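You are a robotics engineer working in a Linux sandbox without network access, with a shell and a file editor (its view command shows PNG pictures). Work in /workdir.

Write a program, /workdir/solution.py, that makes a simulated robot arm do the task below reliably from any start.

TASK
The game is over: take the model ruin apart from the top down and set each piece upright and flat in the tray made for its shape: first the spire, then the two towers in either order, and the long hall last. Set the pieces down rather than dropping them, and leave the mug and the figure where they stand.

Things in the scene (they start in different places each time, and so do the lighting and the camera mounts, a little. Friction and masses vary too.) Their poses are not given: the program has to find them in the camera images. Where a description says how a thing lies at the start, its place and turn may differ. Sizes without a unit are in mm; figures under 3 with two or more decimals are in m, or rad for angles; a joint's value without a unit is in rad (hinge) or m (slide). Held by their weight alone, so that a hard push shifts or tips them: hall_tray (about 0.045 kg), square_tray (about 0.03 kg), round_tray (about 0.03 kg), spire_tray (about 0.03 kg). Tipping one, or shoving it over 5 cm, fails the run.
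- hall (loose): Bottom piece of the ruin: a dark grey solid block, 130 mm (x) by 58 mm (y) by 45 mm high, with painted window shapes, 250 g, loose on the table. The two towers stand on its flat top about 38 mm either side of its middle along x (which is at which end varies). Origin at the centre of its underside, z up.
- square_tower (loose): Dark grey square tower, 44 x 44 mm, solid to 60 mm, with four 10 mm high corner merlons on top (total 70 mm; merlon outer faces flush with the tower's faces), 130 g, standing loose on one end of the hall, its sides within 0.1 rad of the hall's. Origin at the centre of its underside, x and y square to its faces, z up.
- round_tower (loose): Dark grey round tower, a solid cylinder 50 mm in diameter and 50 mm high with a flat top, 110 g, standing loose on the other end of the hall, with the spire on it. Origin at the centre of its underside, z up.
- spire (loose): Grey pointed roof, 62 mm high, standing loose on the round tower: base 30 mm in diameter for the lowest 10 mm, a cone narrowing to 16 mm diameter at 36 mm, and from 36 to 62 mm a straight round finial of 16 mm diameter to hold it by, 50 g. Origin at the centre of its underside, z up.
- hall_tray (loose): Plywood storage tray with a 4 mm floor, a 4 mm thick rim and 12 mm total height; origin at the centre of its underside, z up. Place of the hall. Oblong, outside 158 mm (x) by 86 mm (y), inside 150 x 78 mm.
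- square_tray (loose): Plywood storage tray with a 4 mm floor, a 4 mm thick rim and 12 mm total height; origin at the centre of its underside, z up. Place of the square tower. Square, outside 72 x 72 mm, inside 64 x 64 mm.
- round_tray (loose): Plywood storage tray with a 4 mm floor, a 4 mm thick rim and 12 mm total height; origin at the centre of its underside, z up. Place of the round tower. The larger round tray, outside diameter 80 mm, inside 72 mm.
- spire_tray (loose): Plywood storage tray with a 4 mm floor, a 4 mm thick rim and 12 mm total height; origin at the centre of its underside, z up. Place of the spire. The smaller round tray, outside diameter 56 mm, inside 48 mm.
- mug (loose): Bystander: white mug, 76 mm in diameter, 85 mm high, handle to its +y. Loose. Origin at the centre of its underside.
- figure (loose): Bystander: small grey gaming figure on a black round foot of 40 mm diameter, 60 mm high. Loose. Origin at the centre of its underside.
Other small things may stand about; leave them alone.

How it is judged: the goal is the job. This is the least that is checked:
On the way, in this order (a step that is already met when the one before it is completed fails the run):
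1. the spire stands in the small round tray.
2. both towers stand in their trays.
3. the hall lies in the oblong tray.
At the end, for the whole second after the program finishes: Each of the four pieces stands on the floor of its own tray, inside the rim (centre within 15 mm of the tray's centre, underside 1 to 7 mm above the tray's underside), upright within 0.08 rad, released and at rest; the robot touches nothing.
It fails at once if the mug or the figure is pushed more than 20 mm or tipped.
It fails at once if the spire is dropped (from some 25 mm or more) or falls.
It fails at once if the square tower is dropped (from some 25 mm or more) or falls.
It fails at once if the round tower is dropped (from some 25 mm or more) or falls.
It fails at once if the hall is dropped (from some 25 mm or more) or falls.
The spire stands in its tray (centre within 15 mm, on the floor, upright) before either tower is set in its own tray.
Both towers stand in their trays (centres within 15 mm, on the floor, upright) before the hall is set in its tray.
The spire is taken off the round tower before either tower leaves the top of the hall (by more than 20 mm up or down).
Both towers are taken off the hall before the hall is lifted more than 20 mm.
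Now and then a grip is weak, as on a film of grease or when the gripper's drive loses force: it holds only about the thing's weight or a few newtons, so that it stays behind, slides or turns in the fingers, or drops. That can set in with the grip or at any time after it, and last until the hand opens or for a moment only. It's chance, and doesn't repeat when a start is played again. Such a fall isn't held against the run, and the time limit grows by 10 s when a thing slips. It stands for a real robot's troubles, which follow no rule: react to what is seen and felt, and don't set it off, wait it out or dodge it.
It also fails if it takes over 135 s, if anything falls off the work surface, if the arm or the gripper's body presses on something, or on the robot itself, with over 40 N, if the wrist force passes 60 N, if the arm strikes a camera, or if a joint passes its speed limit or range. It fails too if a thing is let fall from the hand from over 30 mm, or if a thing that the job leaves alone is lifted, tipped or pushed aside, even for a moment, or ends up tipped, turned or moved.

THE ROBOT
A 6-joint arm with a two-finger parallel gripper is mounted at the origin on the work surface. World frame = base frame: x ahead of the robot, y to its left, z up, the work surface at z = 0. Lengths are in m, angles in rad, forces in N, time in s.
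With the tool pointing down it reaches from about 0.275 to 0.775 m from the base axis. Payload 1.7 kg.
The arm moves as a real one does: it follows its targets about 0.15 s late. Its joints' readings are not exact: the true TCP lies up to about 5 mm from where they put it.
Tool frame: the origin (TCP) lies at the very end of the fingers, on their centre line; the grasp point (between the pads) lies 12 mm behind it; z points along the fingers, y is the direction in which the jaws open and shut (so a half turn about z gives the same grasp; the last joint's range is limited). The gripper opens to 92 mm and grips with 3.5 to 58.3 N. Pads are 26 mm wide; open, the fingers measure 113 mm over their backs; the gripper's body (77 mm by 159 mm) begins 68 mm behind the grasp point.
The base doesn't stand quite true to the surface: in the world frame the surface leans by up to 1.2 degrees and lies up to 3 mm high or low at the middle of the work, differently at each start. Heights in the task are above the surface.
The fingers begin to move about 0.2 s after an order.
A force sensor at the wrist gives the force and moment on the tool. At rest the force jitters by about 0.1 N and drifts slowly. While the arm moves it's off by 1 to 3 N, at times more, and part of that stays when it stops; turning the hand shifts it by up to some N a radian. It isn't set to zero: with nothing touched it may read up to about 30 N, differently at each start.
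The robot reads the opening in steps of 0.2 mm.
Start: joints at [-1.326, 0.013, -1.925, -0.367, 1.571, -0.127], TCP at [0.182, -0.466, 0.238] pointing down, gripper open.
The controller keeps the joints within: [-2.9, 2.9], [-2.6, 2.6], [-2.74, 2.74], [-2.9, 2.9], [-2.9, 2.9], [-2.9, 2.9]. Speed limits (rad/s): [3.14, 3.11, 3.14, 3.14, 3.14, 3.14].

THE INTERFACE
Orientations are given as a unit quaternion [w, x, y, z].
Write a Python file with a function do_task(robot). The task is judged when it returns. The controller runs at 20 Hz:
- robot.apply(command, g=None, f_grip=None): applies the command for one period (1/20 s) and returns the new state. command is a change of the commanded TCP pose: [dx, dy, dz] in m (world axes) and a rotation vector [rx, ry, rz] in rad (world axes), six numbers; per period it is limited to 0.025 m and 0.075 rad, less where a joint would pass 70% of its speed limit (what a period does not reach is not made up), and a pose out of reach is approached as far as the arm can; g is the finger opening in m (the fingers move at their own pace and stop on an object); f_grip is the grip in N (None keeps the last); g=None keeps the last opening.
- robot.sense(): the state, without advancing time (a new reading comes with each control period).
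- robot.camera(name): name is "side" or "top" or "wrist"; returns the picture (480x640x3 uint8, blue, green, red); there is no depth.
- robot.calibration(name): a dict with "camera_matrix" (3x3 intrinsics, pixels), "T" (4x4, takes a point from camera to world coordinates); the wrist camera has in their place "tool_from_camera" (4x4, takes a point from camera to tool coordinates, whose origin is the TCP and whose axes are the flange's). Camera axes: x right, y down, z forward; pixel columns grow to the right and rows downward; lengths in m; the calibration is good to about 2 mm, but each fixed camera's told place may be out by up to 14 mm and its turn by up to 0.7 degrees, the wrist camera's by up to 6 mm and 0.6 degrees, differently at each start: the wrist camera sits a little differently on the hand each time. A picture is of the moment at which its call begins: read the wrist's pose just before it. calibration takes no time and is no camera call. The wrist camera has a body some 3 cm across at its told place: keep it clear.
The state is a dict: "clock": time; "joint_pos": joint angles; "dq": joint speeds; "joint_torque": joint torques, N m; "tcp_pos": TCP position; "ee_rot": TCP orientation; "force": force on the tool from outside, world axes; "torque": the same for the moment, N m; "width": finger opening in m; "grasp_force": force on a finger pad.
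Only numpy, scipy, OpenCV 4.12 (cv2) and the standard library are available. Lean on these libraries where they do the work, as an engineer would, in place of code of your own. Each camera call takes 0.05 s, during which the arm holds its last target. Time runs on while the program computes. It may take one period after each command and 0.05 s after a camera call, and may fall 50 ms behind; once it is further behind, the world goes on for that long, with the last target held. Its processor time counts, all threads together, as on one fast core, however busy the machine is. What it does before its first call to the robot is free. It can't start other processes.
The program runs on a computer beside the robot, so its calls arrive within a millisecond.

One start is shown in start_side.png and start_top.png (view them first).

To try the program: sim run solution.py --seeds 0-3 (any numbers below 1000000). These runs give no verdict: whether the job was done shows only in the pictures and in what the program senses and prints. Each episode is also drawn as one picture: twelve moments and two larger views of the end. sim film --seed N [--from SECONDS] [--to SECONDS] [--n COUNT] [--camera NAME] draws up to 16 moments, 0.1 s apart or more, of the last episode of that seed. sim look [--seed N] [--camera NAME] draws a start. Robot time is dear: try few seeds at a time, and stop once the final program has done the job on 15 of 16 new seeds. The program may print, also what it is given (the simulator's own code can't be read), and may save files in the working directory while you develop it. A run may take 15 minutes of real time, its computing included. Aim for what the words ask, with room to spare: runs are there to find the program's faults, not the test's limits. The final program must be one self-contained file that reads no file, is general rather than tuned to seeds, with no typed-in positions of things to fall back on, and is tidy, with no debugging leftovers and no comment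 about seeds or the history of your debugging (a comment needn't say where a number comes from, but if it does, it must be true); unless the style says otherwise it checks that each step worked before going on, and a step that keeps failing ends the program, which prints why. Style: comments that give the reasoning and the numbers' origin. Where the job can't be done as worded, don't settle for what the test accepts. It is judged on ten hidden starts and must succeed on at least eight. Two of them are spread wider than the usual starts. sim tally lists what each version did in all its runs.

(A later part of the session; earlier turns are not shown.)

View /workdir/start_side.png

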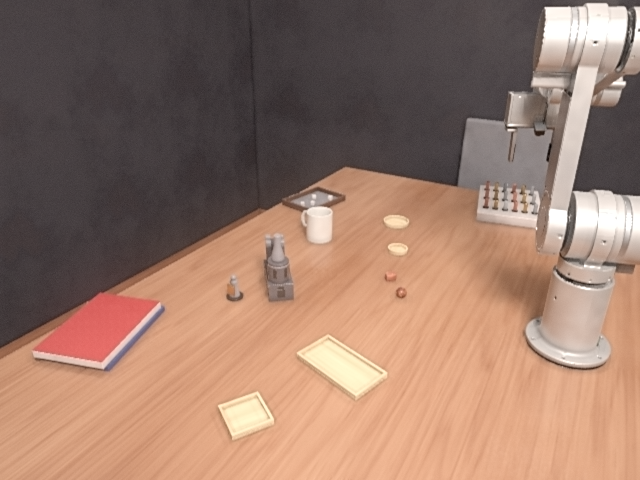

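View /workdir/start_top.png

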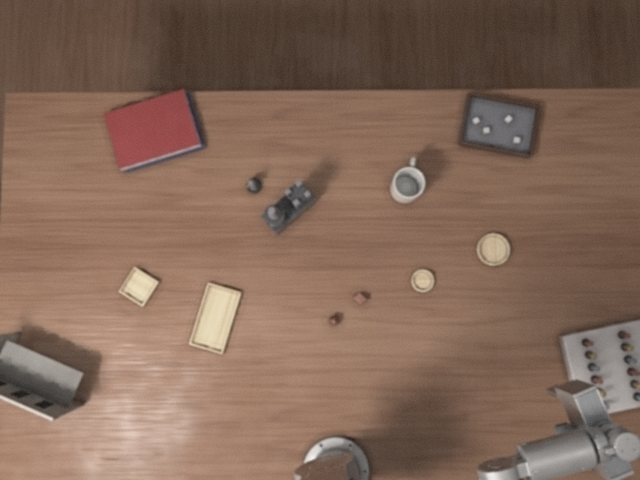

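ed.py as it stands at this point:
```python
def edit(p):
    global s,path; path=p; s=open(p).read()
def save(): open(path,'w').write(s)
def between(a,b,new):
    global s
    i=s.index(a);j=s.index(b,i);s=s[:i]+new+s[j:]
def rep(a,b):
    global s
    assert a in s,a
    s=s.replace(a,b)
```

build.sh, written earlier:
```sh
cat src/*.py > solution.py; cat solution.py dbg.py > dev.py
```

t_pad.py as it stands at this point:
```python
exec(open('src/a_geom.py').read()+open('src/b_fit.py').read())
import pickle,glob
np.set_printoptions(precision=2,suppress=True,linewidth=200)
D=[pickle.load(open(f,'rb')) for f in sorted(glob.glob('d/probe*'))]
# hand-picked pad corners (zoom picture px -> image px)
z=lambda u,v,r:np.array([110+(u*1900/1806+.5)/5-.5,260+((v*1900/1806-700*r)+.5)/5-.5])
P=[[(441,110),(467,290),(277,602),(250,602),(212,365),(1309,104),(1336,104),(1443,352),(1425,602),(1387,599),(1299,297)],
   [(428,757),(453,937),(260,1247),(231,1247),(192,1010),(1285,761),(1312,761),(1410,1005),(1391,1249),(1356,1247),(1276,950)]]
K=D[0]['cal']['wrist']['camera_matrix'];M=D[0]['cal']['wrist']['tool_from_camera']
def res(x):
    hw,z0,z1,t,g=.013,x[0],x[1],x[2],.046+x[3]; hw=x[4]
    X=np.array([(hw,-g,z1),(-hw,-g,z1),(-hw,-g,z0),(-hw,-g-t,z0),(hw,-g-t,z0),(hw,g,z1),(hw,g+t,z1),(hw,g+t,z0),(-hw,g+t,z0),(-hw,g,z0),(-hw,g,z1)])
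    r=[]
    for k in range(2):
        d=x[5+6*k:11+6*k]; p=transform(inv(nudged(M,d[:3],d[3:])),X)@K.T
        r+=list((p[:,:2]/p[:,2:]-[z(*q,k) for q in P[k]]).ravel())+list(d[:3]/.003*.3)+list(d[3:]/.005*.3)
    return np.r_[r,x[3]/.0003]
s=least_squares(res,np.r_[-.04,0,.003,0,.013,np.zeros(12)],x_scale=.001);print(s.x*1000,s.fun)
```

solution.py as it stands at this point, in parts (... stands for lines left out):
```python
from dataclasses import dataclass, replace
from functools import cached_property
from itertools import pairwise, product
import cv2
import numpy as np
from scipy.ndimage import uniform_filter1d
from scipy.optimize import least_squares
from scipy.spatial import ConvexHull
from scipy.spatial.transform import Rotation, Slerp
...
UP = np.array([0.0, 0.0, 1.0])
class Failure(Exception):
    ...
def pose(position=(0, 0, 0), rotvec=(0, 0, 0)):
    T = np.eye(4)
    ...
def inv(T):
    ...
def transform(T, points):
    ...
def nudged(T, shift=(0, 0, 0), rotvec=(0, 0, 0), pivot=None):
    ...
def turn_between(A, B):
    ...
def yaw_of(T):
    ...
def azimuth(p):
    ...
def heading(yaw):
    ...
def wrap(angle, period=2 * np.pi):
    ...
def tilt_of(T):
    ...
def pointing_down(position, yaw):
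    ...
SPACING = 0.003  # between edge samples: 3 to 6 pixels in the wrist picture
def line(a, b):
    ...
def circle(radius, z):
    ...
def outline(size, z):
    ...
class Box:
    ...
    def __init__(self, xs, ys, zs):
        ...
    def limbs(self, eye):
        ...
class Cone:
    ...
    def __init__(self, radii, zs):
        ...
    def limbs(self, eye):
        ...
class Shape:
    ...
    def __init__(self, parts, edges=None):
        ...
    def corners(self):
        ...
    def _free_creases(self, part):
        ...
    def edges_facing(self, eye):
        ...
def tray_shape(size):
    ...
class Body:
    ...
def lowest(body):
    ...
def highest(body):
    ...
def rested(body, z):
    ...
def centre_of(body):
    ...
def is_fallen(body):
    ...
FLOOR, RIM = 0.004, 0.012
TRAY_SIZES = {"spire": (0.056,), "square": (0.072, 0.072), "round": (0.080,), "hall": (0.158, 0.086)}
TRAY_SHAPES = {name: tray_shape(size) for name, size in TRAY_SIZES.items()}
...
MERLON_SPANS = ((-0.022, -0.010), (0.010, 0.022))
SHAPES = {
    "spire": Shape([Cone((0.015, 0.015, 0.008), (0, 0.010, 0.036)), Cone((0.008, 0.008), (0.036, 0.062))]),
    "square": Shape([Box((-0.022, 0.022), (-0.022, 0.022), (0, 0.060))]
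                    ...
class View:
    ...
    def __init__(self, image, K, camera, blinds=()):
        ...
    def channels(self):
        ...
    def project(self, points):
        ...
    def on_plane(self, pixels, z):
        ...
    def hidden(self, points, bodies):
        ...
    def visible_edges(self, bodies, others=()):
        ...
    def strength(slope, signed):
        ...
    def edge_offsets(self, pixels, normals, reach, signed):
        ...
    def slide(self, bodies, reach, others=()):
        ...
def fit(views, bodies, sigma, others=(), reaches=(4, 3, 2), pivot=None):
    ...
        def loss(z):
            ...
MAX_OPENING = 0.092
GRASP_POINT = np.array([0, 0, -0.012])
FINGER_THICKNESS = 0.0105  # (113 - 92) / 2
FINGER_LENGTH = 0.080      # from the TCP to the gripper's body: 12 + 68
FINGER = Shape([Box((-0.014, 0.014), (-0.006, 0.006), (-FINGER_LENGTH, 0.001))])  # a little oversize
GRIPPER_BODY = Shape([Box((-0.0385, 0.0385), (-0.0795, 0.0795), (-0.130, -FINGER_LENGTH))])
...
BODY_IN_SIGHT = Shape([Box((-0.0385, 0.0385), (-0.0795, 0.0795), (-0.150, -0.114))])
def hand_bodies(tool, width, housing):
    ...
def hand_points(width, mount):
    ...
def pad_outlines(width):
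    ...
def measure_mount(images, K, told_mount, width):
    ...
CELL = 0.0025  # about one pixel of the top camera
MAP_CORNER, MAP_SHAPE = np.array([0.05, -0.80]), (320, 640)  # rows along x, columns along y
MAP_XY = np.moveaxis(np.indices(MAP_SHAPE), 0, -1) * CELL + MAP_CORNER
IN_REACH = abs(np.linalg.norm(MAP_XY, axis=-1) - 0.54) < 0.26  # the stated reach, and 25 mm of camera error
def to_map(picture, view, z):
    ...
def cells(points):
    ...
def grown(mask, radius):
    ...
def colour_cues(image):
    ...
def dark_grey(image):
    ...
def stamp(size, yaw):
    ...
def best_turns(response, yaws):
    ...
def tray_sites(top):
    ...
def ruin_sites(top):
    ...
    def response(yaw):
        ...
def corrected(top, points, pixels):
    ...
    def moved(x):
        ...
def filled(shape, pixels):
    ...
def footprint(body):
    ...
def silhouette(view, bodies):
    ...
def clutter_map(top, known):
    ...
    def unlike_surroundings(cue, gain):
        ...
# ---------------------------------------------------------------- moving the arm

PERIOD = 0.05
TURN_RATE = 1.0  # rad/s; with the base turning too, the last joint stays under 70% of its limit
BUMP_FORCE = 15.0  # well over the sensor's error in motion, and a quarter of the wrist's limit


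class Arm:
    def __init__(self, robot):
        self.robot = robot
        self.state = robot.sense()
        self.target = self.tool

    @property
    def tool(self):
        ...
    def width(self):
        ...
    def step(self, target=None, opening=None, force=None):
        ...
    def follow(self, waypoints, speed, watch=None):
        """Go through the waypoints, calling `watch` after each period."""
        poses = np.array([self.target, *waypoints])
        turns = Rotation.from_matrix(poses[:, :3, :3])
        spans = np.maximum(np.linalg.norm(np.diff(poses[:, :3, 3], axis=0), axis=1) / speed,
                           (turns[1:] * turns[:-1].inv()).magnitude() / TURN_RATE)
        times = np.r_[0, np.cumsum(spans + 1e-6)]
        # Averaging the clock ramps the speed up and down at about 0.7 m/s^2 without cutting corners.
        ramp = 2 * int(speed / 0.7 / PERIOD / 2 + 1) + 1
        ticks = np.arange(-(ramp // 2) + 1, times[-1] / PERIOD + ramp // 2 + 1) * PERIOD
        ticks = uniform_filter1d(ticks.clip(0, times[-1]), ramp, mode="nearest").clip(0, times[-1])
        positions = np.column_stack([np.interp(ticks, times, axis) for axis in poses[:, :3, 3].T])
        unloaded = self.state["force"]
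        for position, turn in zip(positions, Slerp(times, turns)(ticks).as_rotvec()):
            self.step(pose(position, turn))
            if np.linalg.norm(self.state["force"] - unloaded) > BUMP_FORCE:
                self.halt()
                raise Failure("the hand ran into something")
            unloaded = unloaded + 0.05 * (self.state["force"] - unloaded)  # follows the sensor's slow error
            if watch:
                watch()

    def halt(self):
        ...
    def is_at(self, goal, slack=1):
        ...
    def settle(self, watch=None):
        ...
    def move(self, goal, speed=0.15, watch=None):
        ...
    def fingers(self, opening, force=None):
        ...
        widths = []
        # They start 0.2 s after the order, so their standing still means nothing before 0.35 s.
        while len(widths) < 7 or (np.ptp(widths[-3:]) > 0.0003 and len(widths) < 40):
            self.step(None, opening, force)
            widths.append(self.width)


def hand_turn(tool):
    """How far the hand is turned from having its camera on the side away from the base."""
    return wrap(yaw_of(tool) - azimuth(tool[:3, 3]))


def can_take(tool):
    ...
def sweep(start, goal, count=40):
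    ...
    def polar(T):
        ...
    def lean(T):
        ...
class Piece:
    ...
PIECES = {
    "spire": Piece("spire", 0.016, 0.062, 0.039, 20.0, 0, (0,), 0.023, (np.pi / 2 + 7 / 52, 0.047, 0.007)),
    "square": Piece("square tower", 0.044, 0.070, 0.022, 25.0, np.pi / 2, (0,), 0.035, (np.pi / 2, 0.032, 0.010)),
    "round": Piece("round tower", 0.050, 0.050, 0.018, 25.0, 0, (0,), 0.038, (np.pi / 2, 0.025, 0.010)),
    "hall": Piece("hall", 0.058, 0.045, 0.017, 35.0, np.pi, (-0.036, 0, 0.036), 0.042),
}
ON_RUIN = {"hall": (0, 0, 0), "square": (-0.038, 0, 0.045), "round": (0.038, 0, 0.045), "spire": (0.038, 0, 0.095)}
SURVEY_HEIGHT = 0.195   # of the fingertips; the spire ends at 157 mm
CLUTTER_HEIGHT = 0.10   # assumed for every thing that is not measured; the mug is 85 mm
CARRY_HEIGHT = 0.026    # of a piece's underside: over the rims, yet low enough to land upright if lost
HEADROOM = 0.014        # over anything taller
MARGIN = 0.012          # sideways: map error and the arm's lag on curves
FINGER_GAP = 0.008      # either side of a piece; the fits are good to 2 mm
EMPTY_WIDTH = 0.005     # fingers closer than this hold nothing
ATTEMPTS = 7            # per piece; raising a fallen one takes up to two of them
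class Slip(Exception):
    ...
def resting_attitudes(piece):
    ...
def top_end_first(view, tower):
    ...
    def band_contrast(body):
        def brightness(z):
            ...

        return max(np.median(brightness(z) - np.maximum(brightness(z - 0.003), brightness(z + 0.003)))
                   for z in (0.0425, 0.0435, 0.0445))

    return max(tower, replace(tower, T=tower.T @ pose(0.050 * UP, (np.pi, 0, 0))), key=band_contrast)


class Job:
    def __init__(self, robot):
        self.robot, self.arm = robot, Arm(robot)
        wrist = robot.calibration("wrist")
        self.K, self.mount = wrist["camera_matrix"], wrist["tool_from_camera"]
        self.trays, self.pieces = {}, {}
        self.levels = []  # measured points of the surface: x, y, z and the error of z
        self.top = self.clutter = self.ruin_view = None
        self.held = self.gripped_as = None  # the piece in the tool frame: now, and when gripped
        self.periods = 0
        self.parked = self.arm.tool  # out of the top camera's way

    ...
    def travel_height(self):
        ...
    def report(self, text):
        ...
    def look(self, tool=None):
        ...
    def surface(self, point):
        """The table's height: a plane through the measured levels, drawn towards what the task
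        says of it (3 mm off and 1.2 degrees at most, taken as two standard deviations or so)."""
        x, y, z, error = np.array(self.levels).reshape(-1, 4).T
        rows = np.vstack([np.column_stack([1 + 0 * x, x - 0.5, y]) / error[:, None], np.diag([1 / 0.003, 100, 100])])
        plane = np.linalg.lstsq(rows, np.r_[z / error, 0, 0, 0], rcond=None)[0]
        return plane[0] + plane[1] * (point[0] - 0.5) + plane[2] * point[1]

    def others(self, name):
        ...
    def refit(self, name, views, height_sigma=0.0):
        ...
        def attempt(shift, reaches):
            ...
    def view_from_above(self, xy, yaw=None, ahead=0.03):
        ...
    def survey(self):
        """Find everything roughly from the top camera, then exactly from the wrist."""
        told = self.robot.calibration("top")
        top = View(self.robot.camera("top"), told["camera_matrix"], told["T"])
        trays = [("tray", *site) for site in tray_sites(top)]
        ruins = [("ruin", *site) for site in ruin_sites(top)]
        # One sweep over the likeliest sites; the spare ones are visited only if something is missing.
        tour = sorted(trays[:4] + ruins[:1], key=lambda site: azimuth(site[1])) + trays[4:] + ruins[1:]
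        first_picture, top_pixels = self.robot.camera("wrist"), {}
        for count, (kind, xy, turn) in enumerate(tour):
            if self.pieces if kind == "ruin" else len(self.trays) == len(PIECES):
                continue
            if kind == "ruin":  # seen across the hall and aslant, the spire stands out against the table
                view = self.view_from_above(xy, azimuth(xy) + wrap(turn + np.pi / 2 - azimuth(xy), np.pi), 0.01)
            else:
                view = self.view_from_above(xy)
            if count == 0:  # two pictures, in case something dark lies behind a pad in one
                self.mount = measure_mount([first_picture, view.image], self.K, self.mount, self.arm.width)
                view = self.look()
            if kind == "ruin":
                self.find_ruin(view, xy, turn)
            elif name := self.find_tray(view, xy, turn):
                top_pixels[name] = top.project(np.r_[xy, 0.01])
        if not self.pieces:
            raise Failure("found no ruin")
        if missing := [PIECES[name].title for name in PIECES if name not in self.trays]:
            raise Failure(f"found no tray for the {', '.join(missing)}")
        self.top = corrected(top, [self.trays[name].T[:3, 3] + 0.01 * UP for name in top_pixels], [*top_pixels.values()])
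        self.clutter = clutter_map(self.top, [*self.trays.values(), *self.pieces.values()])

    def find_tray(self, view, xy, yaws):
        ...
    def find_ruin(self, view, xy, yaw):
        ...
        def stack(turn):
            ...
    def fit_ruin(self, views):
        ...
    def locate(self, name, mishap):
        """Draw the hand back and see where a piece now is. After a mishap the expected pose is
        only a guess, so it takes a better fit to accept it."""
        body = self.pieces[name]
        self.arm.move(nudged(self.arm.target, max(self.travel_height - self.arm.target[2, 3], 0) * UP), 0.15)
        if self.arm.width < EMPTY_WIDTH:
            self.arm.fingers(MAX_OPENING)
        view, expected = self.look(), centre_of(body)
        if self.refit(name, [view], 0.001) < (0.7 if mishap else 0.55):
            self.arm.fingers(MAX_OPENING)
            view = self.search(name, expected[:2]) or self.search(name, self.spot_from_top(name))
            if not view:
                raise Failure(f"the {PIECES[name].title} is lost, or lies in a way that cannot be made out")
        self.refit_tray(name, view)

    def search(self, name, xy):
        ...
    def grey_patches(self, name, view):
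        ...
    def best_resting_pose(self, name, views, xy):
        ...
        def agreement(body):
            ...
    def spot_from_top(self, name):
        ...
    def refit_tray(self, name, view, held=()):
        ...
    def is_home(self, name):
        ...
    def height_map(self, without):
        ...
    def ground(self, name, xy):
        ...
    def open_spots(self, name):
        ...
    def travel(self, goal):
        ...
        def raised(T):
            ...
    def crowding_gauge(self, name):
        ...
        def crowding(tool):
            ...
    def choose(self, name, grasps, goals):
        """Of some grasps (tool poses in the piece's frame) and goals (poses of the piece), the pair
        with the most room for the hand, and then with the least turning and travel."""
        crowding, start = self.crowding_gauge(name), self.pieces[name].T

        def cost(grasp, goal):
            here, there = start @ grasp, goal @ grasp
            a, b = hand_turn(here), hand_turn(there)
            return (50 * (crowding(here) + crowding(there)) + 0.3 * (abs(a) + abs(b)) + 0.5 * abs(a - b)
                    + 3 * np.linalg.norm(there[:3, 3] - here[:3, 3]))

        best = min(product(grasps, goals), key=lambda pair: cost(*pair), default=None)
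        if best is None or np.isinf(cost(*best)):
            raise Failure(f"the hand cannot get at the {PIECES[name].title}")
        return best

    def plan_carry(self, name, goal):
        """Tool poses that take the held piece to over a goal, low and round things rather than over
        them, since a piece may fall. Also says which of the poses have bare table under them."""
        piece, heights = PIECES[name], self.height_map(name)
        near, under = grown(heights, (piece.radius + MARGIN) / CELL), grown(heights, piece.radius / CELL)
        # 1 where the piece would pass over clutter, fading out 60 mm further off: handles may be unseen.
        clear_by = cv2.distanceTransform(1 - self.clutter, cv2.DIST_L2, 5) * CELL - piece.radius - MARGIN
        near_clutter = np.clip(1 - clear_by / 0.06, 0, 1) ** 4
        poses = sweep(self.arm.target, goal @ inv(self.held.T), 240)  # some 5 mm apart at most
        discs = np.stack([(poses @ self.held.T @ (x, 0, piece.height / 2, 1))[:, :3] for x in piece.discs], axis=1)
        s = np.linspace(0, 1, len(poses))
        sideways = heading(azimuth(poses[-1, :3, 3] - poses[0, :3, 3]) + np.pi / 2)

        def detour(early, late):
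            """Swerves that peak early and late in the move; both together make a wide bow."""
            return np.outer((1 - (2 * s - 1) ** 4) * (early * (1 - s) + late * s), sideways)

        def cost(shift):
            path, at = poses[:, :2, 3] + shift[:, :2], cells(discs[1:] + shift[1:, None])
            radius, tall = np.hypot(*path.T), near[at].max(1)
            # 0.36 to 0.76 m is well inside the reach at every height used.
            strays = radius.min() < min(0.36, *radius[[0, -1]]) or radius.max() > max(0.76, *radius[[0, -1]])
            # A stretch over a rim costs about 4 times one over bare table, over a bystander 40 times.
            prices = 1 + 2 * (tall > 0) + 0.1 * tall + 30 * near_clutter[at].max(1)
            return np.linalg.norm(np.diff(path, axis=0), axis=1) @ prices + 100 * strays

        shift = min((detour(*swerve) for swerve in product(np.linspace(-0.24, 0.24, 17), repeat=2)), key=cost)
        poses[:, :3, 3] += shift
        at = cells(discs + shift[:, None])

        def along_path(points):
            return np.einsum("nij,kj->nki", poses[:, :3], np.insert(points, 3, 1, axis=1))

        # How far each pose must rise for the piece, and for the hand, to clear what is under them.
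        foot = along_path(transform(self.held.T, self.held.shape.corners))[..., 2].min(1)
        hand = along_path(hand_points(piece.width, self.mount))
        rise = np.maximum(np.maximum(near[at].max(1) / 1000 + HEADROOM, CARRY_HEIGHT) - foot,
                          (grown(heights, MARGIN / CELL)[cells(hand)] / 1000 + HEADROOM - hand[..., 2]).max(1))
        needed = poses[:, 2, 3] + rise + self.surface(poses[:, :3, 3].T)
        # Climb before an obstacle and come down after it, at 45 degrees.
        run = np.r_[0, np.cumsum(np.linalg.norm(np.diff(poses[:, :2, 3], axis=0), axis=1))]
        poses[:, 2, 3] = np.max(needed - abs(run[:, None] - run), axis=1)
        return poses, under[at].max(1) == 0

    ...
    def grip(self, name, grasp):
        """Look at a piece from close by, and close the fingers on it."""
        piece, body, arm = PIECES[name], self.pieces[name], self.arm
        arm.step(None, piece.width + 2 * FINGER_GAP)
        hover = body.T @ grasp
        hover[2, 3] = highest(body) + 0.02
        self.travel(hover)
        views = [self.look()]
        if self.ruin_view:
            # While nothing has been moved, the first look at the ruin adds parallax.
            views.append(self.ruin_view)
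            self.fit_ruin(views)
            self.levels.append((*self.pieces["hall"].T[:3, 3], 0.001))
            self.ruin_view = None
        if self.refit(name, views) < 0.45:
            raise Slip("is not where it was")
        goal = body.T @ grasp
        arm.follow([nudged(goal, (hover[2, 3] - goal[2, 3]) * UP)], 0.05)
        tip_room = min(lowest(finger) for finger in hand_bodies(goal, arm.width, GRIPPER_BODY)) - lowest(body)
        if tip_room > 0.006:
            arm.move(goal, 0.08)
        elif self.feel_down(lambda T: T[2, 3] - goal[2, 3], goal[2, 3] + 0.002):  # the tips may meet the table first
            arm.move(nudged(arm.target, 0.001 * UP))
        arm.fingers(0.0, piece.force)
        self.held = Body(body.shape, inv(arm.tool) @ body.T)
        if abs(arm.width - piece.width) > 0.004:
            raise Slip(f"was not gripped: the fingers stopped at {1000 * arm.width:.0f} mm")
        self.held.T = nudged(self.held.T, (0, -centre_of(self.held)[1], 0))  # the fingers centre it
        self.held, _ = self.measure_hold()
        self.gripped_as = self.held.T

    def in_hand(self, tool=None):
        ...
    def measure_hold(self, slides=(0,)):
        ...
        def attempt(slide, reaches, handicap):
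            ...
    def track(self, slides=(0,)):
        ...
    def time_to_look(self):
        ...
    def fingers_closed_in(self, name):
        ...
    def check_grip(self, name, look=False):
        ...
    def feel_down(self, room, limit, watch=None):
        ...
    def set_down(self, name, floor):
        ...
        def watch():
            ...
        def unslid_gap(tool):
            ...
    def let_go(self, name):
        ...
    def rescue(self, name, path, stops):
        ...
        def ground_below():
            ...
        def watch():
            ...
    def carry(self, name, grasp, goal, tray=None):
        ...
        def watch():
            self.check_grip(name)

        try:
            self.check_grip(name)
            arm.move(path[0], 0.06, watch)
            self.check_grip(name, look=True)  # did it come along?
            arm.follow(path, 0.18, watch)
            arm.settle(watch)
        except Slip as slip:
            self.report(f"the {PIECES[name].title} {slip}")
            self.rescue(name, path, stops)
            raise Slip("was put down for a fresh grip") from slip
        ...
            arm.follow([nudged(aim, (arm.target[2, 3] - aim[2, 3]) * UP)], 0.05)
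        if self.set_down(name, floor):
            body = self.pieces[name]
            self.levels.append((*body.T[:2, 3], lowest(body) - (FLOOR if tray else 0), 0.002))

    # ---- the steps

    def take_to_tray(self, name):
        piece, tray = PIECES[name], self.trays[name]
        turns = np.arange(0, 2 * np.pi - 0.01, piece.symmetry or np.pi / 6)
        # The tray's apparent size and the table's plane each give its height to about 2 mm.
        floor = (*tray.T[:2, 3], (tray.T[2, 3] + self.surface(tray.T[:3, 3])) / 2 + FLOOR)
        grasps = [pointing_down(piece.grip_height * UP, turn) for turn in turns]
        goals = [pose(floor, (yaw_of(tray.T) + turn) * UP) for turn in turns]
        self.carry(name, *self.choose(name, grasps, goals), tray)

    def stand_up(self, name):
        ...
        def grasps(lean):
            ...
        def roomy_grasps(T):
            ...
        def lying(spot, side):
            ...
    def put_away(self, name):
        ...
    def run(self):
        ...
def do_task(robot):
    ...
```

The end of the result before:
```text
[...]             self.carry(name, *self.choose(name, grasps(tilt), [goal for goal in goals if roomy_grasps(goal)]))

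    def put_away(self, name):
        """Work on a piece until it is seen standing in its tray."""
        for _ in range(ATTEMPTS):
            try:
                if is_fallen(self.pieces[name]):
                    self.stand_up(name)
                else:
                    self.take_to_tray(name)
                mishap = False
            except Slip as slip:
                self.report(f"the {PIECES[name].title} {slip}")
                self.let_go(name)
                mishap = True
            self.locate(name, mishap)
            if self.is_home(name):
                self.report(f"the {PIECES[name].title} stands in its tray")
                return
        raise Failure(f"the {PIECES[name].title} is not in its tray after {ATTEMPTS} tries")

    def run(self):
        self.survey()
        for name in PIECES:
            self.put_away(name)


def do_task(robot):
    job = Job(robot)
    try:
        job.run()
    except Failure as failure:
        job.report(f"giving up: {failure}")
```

```bash
cd /workdir; python3 - <<'E'
from ed import *
edit('src/e_arm.py')
rep('''class Arm:''','''class Bump(Failure):
    """The wrist felt a push where nothing should be."""


class Arm:''')
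rep('raise Failure("the hand ran into something")','raise Bump("the hand ran into something")')
rep('''def hand_turn(''','''def drawn_back(tool, z):
    """A tool pose moved to a height within the plane of the pads, so that they slide past what is
    between them. With level jaws that is straight up."""
    way = UP - tool[2, 1] * tool[:3, 1]
    return nudged(tool, way * (z - tool[2, 3]) / way[2])


def hand_turn(''')
save()
edit('src/f_job.py')
rep("self.arm.move(nudged(self.arm.target, max(self.travel_height - self.arm.target[2, 3], 0) * UP), 0.15)","self.arm.move(drawn_back(self.arm.target, max(self.travel_height, self.arm.target[2, 3])), 0.15)")
rep('''        hover = body.T @ grasp
        hover[2, 3] = highest(body) + 0.02
        self.travel(hover)
''','''        hover_height = highest(body) + 0.02
        self.travel(drawn_back(body.T @ grasp, hover_height))
''')
between("        arm.follow([nudged(goal, (hover[2, 3]","        arm.fingers(0.0, piece.force)",'''        tip_room = min(lowest(finger) for finger in hand_bodies(goal, arm.width, GRIPPER_BODY)) - lowest(body)
        try:
            arm.follow([drawn_back(goal, hover_height)], 0.05)
            if tip_room > 0.006 or not is_fallen(body):
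                arm.move(goal, 0.08)
            elif self.feel_down(lambda T: T[2, 3] - goal[2, 3], goal[2, 3] + 0.002):  # the tips may meet the table first
                arm.move(nudged(arm.target, 0.001 * UP))
        except Bump as bump:
            raise Slip("was in the way of the fingers") from bump
''')
rep("with the most room for the hand, and then with the least turning and travel.","with the most room for the hand, and then with level jaws and the least turning and travel.")
rep("+ 3 * np.linalg.norm(there[:3, 3] - here[:3, 3]))","+ 3 * np.linalg.norm(there[:3, 3] - here[:3, 3]) + 5 * abs(here[2, 1]))")
rep("near, under = grown(heights, (piece.radius + MARGIN) / CELL), grown(heights, piece.radius / CELL)","near = grown(heights, (piece.radius + MARGIN) / CELL)\n        under = grown(heights, (piece.radius + FINGER_GAP) / CELL)  # with room to open the fingers")
rep('"was put down for a fresh grip"','"was put down at the nearest safe place"')
rep('''        """The table's height: a plane through the measured levels, drawn towards what the task
        says of it (3 mm off and 1.2 degrees at most, taken as two standard deviations or so)."""''','''        """The table's height: a plane through the measured levels, drawn towards what the task
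        says of it (within 3 mm of zero, and a slope of about 0.01: half its 1.2 degrees at most)."""''')
rep("            if self.pieces if kind == \"ruin\" else len(self.trays) == len(PIECES):\n","            found_already = bool(self.pieces) if kind == \"ruin\" else len(self.trays) == len(PIECES)\n            if found_already:\n")
rep('''    def take_to_tray(self, name):
''','''    def take_to_tray(self, name):
        """Take a piece that stands, or leans a little, by its sides and set it in the middle of its tray."""
''')
rep('''class Job:
''','''class Job:
    """What is known of the scene, and the steps that work on it. Pieces and trays go by the keys
    of PIECES. 'Support' is the share of a fitted body's edge samples that lie on an edge in the
    picture: 0.6 to 1 for a true fit, lowest where grey is seen against grey."""

''')
save()
edit('src/a_geom.py')
import ed
ed.s='''"""Take the model ruin apart from the top down and set each piece in its tray.

1. The top camera gives rough places of the trays and the ruin, and a map of everything else.
2. The wrist camera, whose mount is measured from the finger pads, gives exact poses: the known
   shapes' edges are fitted to its pictures. Looking and gripping from nearly the same arm pose
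   cancels most of the joints' error.
3. Each piece is carried low and round other things, lowered until the wrist feels it land, let go,
   and looked at again in its tray.
4. The grip is felt and watched all the way. If it weakens, the piece is put down and gripped afresh;
   if it falls, it is searched for and, if need be, stood up again.

Lengths are in m, angles in rad and forces in N.
"""
'''+ed.s
save()
E
sh build.sh; python3 -m pyflakes solution.py 2>&1 | head; awk 'length>130' solution.py | wc -l; mv d/run* old; sim run inj.py --seeds 202
```

```text
0
seed 202: ran (118.73 s, 3.28 s of it while the program computed)
  peaks (forces smoothed over 0.04 s; joint_speed as a share of its limit): {'wrist_N': 19.94, 'joint_speed': 0.43}
  printed:
        spire True [-0.2  0.2  8.8]
     25.6 s: the spire stands in its tray
    INJECTED rim square
     35.8 s: the square tower is leaving the fingers
     36.3 s: the square tower fell out
     42.8 s: found the square tower, tilted by 0.25 rad
        square False [ -7.7 -20.1   8.5]
        square True [ 0.3 -0.4  1.3]
     55.6 s: the square tower stands in its tray
     61.8 s: the round tower moved in the fingers
     65.3 s: the round tower was put down at the nearest safe place
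        round False [319.2 181.1  45.5]
    INJECTED rim round
     76.6 s: the round tower is leaving the fingers
     77.0 s: the round tower fell out
     83.6 s: found the round tower, tilted by 0.27 rad
        round False [-2.3 11.3 20.3]
        round True [ 5.2 -2.3  4.6]
     93.2 s: the round tower stands in its tray
    INJECTED rim hall
    106.0 s: the hall is leaving the fingers
    106.4 s: the hall fell out
        hall False [-24.1  -1.7   4.4]
        hall True [ 1.4 -0.6  5.5]
    117.0 s: the hall stands in its tray
    log d/run_44376755.pk
seed 202 drawn, picture: /workdir/pics/film_36_202.png
1 run
```

```bash
cd /workdir; sim run solution.py --seeds 1000-1007
```

```text
seed 1000: ran (72.84 s, 1.34 s of it while the program computed)
  peaks (forces smoothed over 0.04 s; joint_speed as a share of its limit): {'wrist_N': 6.19, 'joint_speed': 0.39}
  printed:
     25.9 s: the spire stands in its tray
     38.3 s: the square tower stands in its tray
     52.8 s: the round tower stands in its tray
     71.5 s: the hall stands in its tray
seed 1001: ran (66.11 s, 1.06 s of it while the program computed)
  peaks (forces smoothed over 0.04 s; joint_speed as a share of its limit): {'wrist_N': 7.97, 'joint_speed': 0.36}
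  printed:
     23.7 s: the spire stands in its tray
     37.9 s: the square tower stands in its tray
     51.3 s: the round tower stands in its tray
     64.8 s: the hall stands in its tray
seed 1002: ran (79.35 s, 0.95 s of it while the program computed)
  peaks (forces smoothed over 0.04 s; joint_speed as a share of its limit): {'wrist_N': 6.81, 'joint_speed': 0.38}
  printed:
     26.0 s: the spire stands in its tray
     38.3 s: the square tower stands in its tray
     46.4 s: the round tower moved in the fingers
     49.0 s: the round tower was put down at the nearest safe place
     60.8 s: the round tower stands in its tray
     78.0 s: the hall stands in its tray
seed 1003: ran (70.88 s, 0.97 s of it while the program computed)
  peaks (forces smoothed over 0.04 s; joint_speed as a share of its limit): {'wrist_N': 7.81, 'joint_speed': 0.44}
  printed:
     23.0 s: the spire stands in its tray
     35.9 s: the square tower stands in its tray
     40.3 s: the round tower is held with only 10.0 N
     41.8 s: the round tower was put down at the nearest safe place
     54.4 s: the round tower stands in its tray
     69.5 s: the hall stands in its tray
seed 1004: ran (76.36 s, 0.91 s of it while the program computed)
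  peaks (forces smoothed over 0.04 s; joint_speed as a share of its limit): {'wrist_N': 7.52, 'joint_speed': 0.38}
  printed:
     14.4 s: the spire is held with only 3.5 N
     16.8 s: the spire was put down at the nearest safe place
     30.0 s: the spire stands in its tray
     44.7 s: the square tower stands in its tray
     61.1 s: the round tower stands in its tray
     75.0 s: the hall stands in its tray
seed 1005: ran (82.78 s, 0.83 s of it while the program computed)
  peaks (forces smoothed over 0.04 s; joint_speed as a share of its limit): {'wrist_N': 7.84, 'joint_speed': 0.36}
  printed:
     27.5 s: the spire stands in its tray
     43.6 s: the square tower stands in its tray
     48.9 s: the round tower is held with only 4.7 N
     50.7 s: the round tower was put down at the nearest safe place
     62.0 s: the round tower stands in its tray
     66.5 s: the hall moved in the fingers
     67.9 s: the hall was put down at the nearest safe place
     81.4 s: the hall stands in its tray
seed 1006: ran (77.33 s, 1.18 s of it while the program computed)
  peaks (forces smoothed over 0.04 s; joint_speed as a share of its limit): {'wrist_N': 6.15, 'joint_speed': 0.4}
  printed:
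     28.1 s: the spire stands in its tray
     44.4 s: the square tower stands in its tray
     49.7 s: the round tower is held with only 7.6 N
     51.2 s: the round tower was put down at the nearest safe place
     63.4 s: the round tower stands in its tray
     76.0 s: the hall stands in its tray
seed 1007: ran (79.68 s, 1.07 s of it while the program computed)
  peaks (forces smoothed over 0.04 s; joint_speed as a share of its limit): {'wrist_N': 5.38, 'joint_speed': 0.47}
  printed:
     18.3 s: the spire is held with only 3.5 N
     19.9 s: the spire was put down at the nearest safe place
     27.9 s: the spire is held with only 4.1 N
     29.7 s: the spire was put down at the nearest safe place
     40.0 s: the spire stands in its tray
     52.3 s: the square tower stands in its tray
     62.5 s: the round tower stands in its tray
     78.3 s: the hall stands in its tray
seed 1000 drawn, picture: /workdir/pics/film_44_1000.png
seed 1001 drawn, picture: /workdir/pics/film_44_1001.png
seed 1002 drawn, picture: /workdir/pics/film_44_1002.png
seed 1003 drawn, picture: /workdir/pics/film_44_1003.png
seed 1004 drawn, picture: /workdir/pics/film_44_1004.png
seed 1005 drawn, picture: /workdir/pics/film_44_1005.png
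seed 1006 drawn, picture: /workdir/pics/film_44_1006.png
seed 1007 drawn, picture: /workdir/pics/film_44_1007.png
8 run
```

```bash
cd /workdir; sim run solution.py --seeds 1008-1015; sim tally | tail -8; python3 - <<'E'
import cv2,glob,numpy as np
for b in (0,1):
    I=[]
    for s in range(1000+8*b,1008+8*b):
        im=cv2.imread(glob.glob(f'pics/film_*_{s}.png')[0])
        t=im[675:,600:][70:330]; side=cv2.resize(im[450:675,900:1200][55:,:230],(352,260),interpolation=2)
        I.append(np.hstack([t,side]))
    cv2.imwrite(f'm{b}.png',np.vstack([np.hstack(I[k:k+2]) for k in range(0,8,2)]))
E
```

View /workdir/m0.png

View /workdir/m1.png

```text
seed 1008: ran (67.94 s, 1.54 s of it while the program computed)
  peaks (forces smoothed over 0.04 s; joint_speed as a share of its limit): {'wrist_N': 5.93, 'joint_speed': 0.4}
  printed:
     27.7 s: the spire stands in its tray
     43.3 s: the square tower stands in its tray
     54.3 s: the round tower stands in its tray
     66.6 s: the hall stands in its tray
seed 1009: ran (64.16 s, 1.01 s of it while the program computed)
  peaks (forces smoothed over 0.04 s; joint_speed as a share of its limit): {'wrist_N': 7.82, 'joint_speed': 0.28}
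  printed:
     21.3 s: the spire stands in its tray
     34.0 s: the square tower stands in its tray
     48.4 s: the round tower stands in its tray
     62.8 s: the hall stands in its tray
seed 1010: ran (66.78 s, 0.98 s of it while the program computed)
  peaks (forces smoothed over 0.04 s; joint_speed as a share of its limit): {'wrist_N': 5.05, 'joint_speed': 0.36}
  printed:
     24.7 s: the spire stands in its tray
     41.2 s: the square tower stands in its tray
     52.2 s: the round tower stands in its tray
     65.4 s: the hall stands in its tray
seed 1011: ran (68.25 s, 1.0 s of it while the program computed)
  peaks (forces smoothed over 0.04 s; joint_speed as a share of its limit): {'wrist_N': 5.93, 'joint_speed': 0.42}
  printed:
     26.6 s: the spire stands in its tray
     41.5 s: the square tower stands in its tray
     54.0 s: the round tower stands in its tray
     66.9 s: the hall stands in its tray
seed 1012: ran (65.08 s, 0.72 s of it while the program computed)
  peaks (forces smoothed over 0.04 s; joint_speed as a share of its limit): {'wrist_N': 6.1, 'joint_speed': 0.45}
  printed:
     25.5 s: the spire stands in its tray
     37.9 s: the square tower stands in its tray
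     49.3 s: the round tower stands in its tray
     63.7 s: the hall stands in its tray
seed 1013: ran (66.54 s, 0.84 s of it while the program computed)
  peaks (forces smoothed over 0.04 s; joint_speed as a share of its limit): {'wrist_N': 9.13, 'joint_speed': 0.33}
  printed:
     23.5 s: the spire stands in its tray
     36.7 s: the square tower stands in its tray
     52.3 s: the round tower stands in its tray
     65.2 s: the hall stands in its tray
seed 1014: ran (82.7 s, 1.15 s of it while the program computed)
  peaks (forces smoothed over 0.04 s; joint_speed as a share of its limit): {'wrist_N': 4.9, 'joint_speed': 0.37}
  printed:
     27.6 s: the spire stands in its tray
     32.8 s: the square tower is held with only 8.5 N
     34.7 s: the square tower was put down at the nearest safe place
     46.8 s: the square tower stands in its tray
     63.6 s: the round tower stands in its tray
     81.3 s: the hall stands in its tray
seed 1015: ran (70.3 s, 1.2 s of it while the program computed)
  peaks (forces smoothed over 0.04 s; joint_speed as a share of its limit): {'wrist_N': 8.73, 'joint_speed': 0.43}
  printed:
     27.2 s: the spire stands in its tray
     44.4 s: the square tower stands in its tray
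     55.9 s: the round tower stands in its tray
     69.0 s: the hall stands in its tray
seed 1008 drawn, picture: /workdir/pics/film_52_1008.png
seed 1009 drawn, picture: /workdir/pics/film_52_1009.png
seed 1010 drawn, picture: /workdir/pics/film_52_1010.png
seed 1011 drawn, picture: /workdir/pics/film_52_1011.png
seed 1012 drawn, picture: /workdir/pics/film_52_1012.png
seed 1013 drawn, picture: /workdir/pics/film_52_1013.png
seed 1014 drawn, picture: /workdir/pics/film_52_1014.png
seed 1015 drawn, picture: /workdir/pics/film_52_1015.png
8 run
version 9, dev.py: 4 runs, on seeds 19,22,37,47; peak wrist force 8 N, highest fall 0 mm, largest shift of a thing to be left alone 0 mm
version 10, dev.py: 8 runs, on seeds 200-207; peak wrist force 60 N, highest fall 0 mm, largest shift of a thing to be left alone 6 mm
version 11, short.py: 1 runs, on seeds 205; peak wrist force 3 N, highest fall 0 mm, largest shift of a thing to be left alone 0 mm
version 12, inj.py: 2 runs, on seeds 202,205; peak wrist force 1 N, highest fall 0 mm, largest shift of a thing to be left alone 0 mm
version 13, inj.py: 2 runs, on seeds 202,205; peak wrist force 5 N, highest fall 9 mm, largest shift of a thing to be left alone 0 mm
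version 14, inj.py: 2 runs, on seeds 202,205; peak wrist force 30 N, highest fall 41 mm, largest shift of a thing to be left alone 0 mm
version 15, inj.py: 1 runs, on seeds 202; peak wrist force 20 N, highest fall 9 mm, largest shift of a thing to be left alone 0 mm
version 16, solution.py as it stands: 16 runs, on seeds 1000-1015; peak wrist force 9 N, highest fall 0 mm, largest shift of a thing to be left alone 0 mm
```

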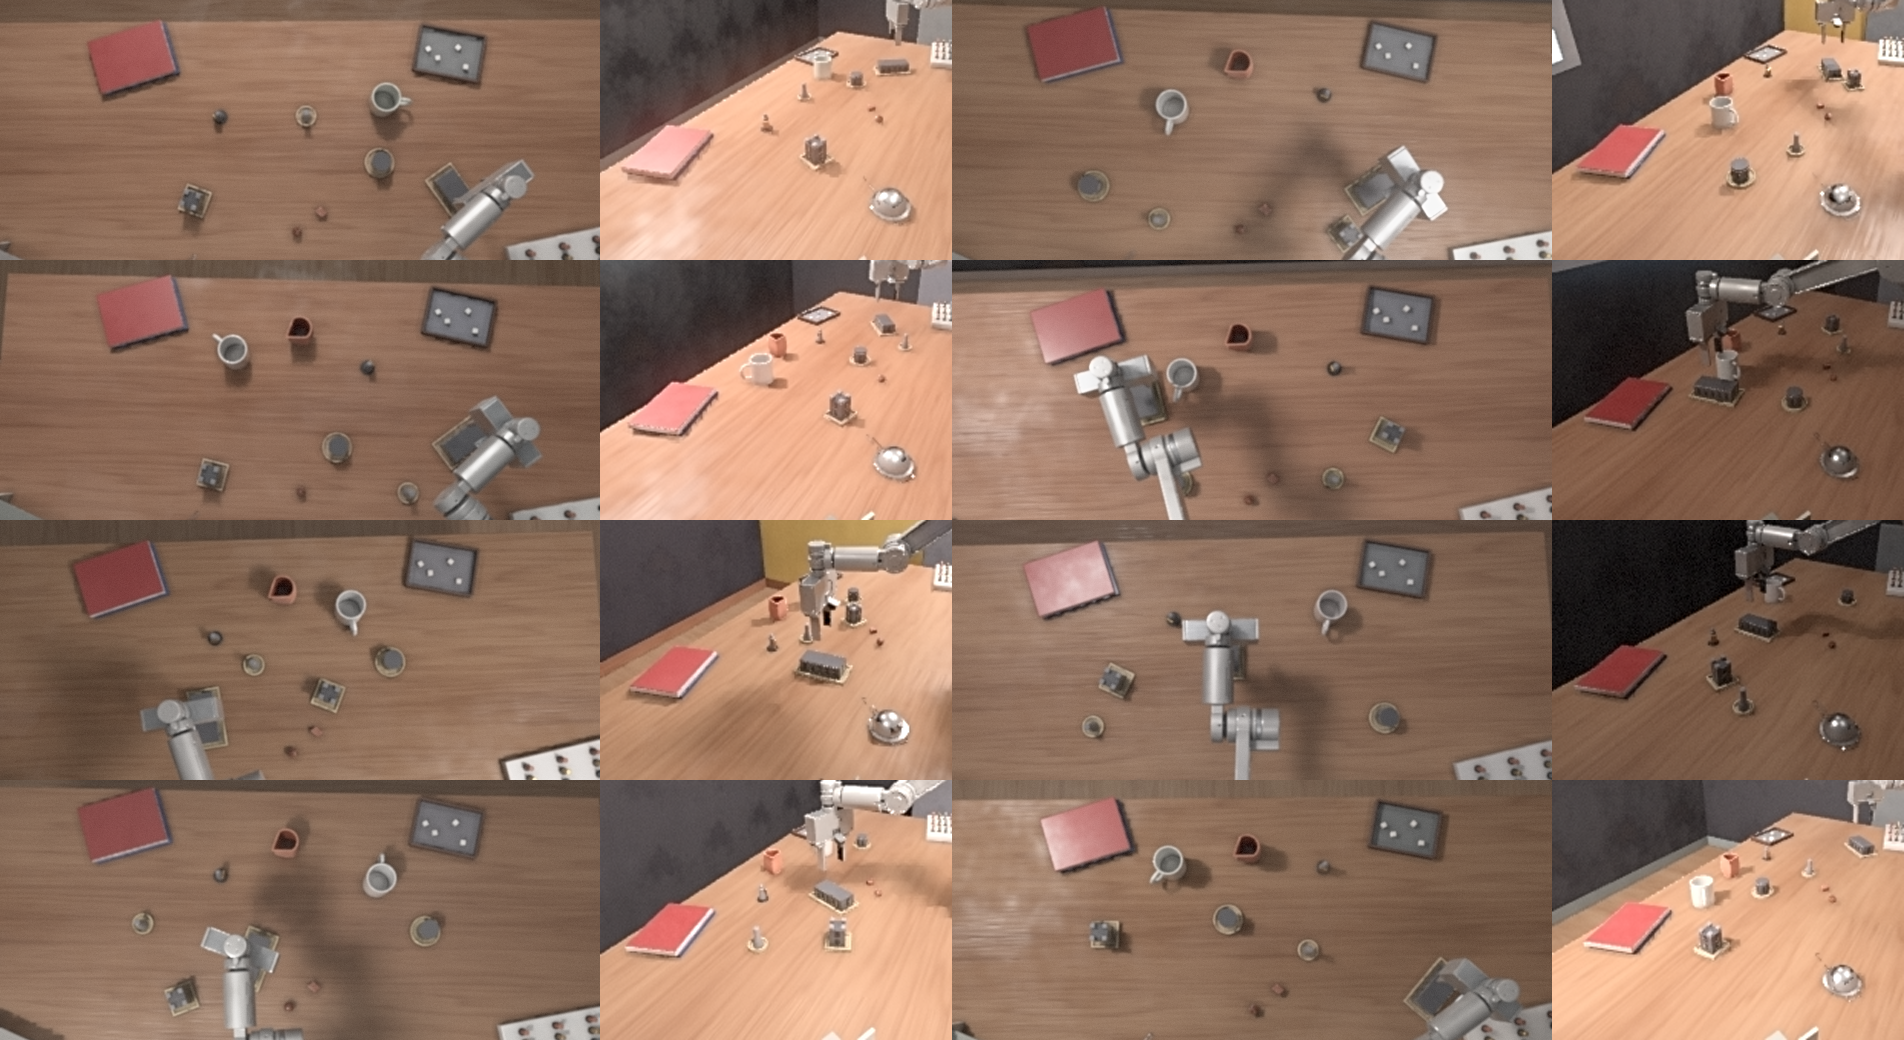

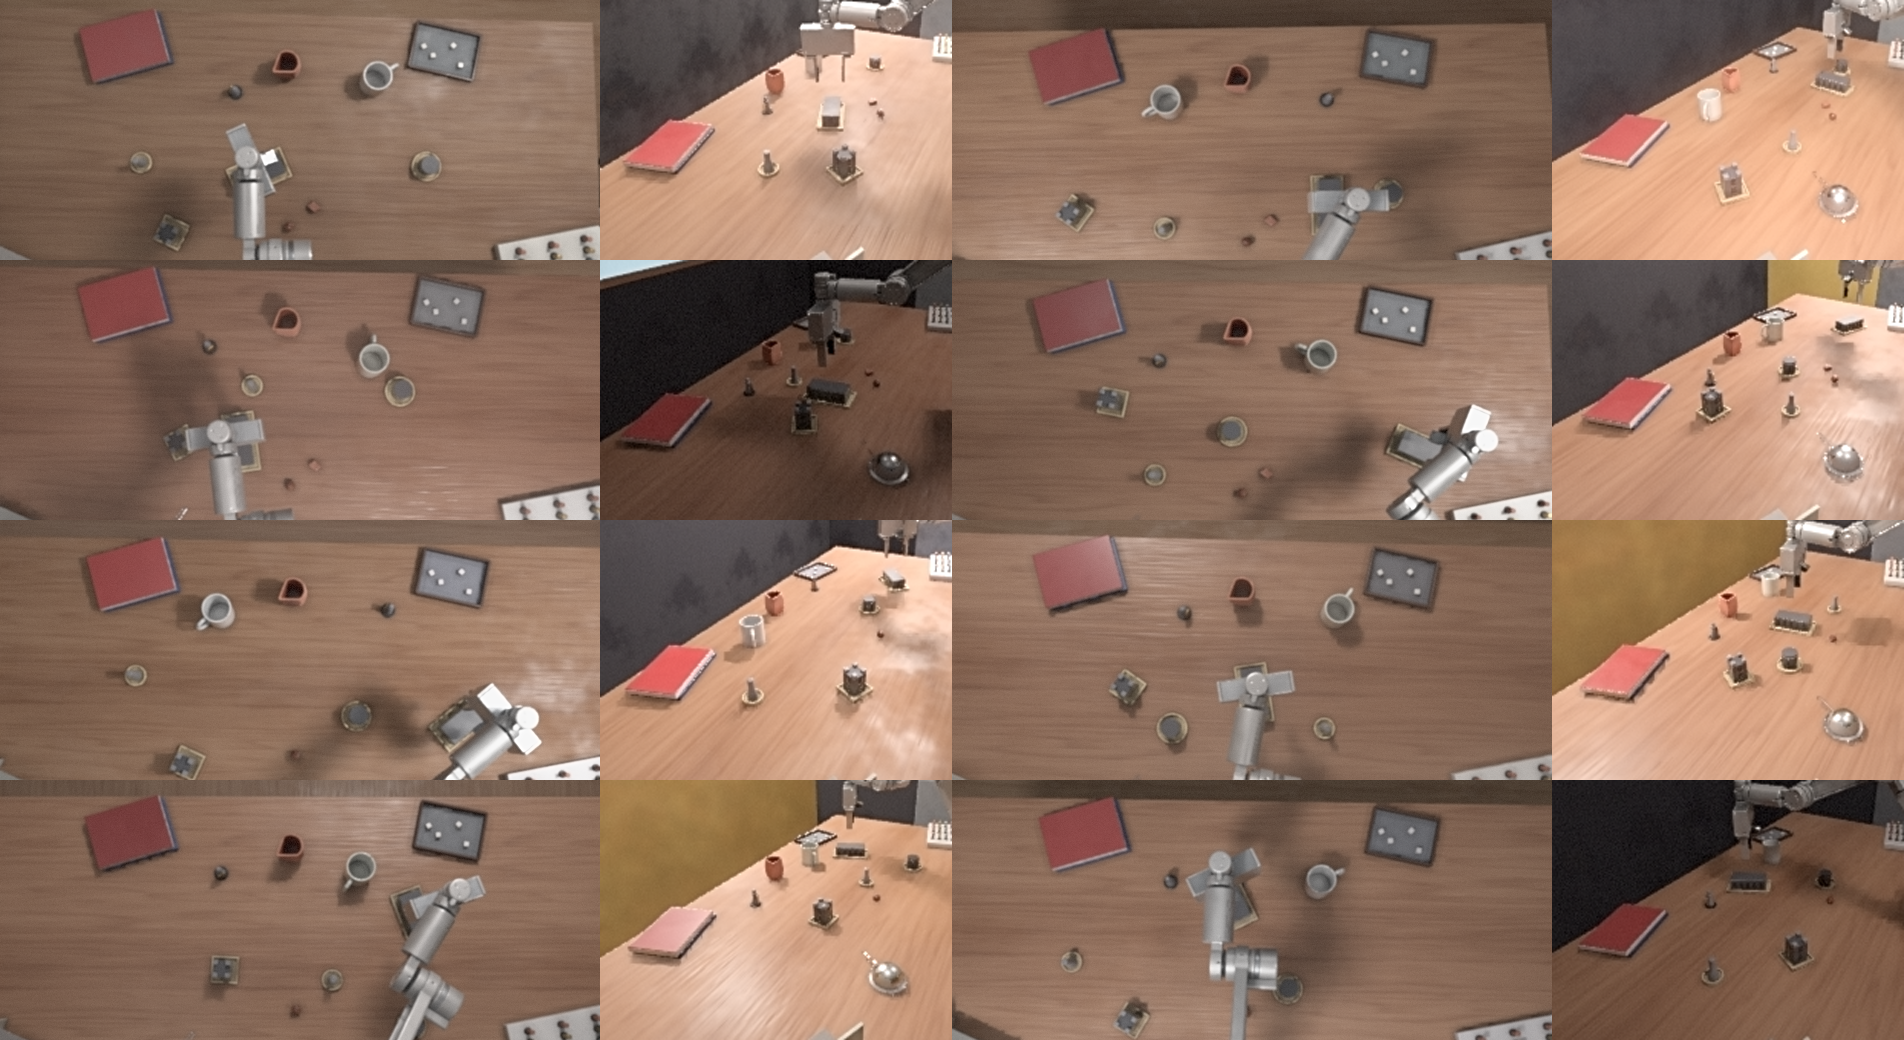

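```bash
cd /workdir; grep -niE 'debug|seed|pickle|open\(|inject|todo' solution.py; grep -E '^(import|from) ' solution.py; sim tally | tail -1
```

```text
from dataclasses import dataclass, replace
from functools import cached_property
from itertools import pairwise, product
import cv2
import numpy as np
from scipy.ndimage import uniform_filter1d
from scipy.optimize import least_squares
from scipy.spatial import ConvexHull
from scipy.spatial.transform import Rotation, Slerp
version 16, solution.py as it stands: 16 runs, on seeds 1000-1015; peak wrist force 9 N, highest fall 0 mm, largest shift of a thing to be left alone 0 mm
```

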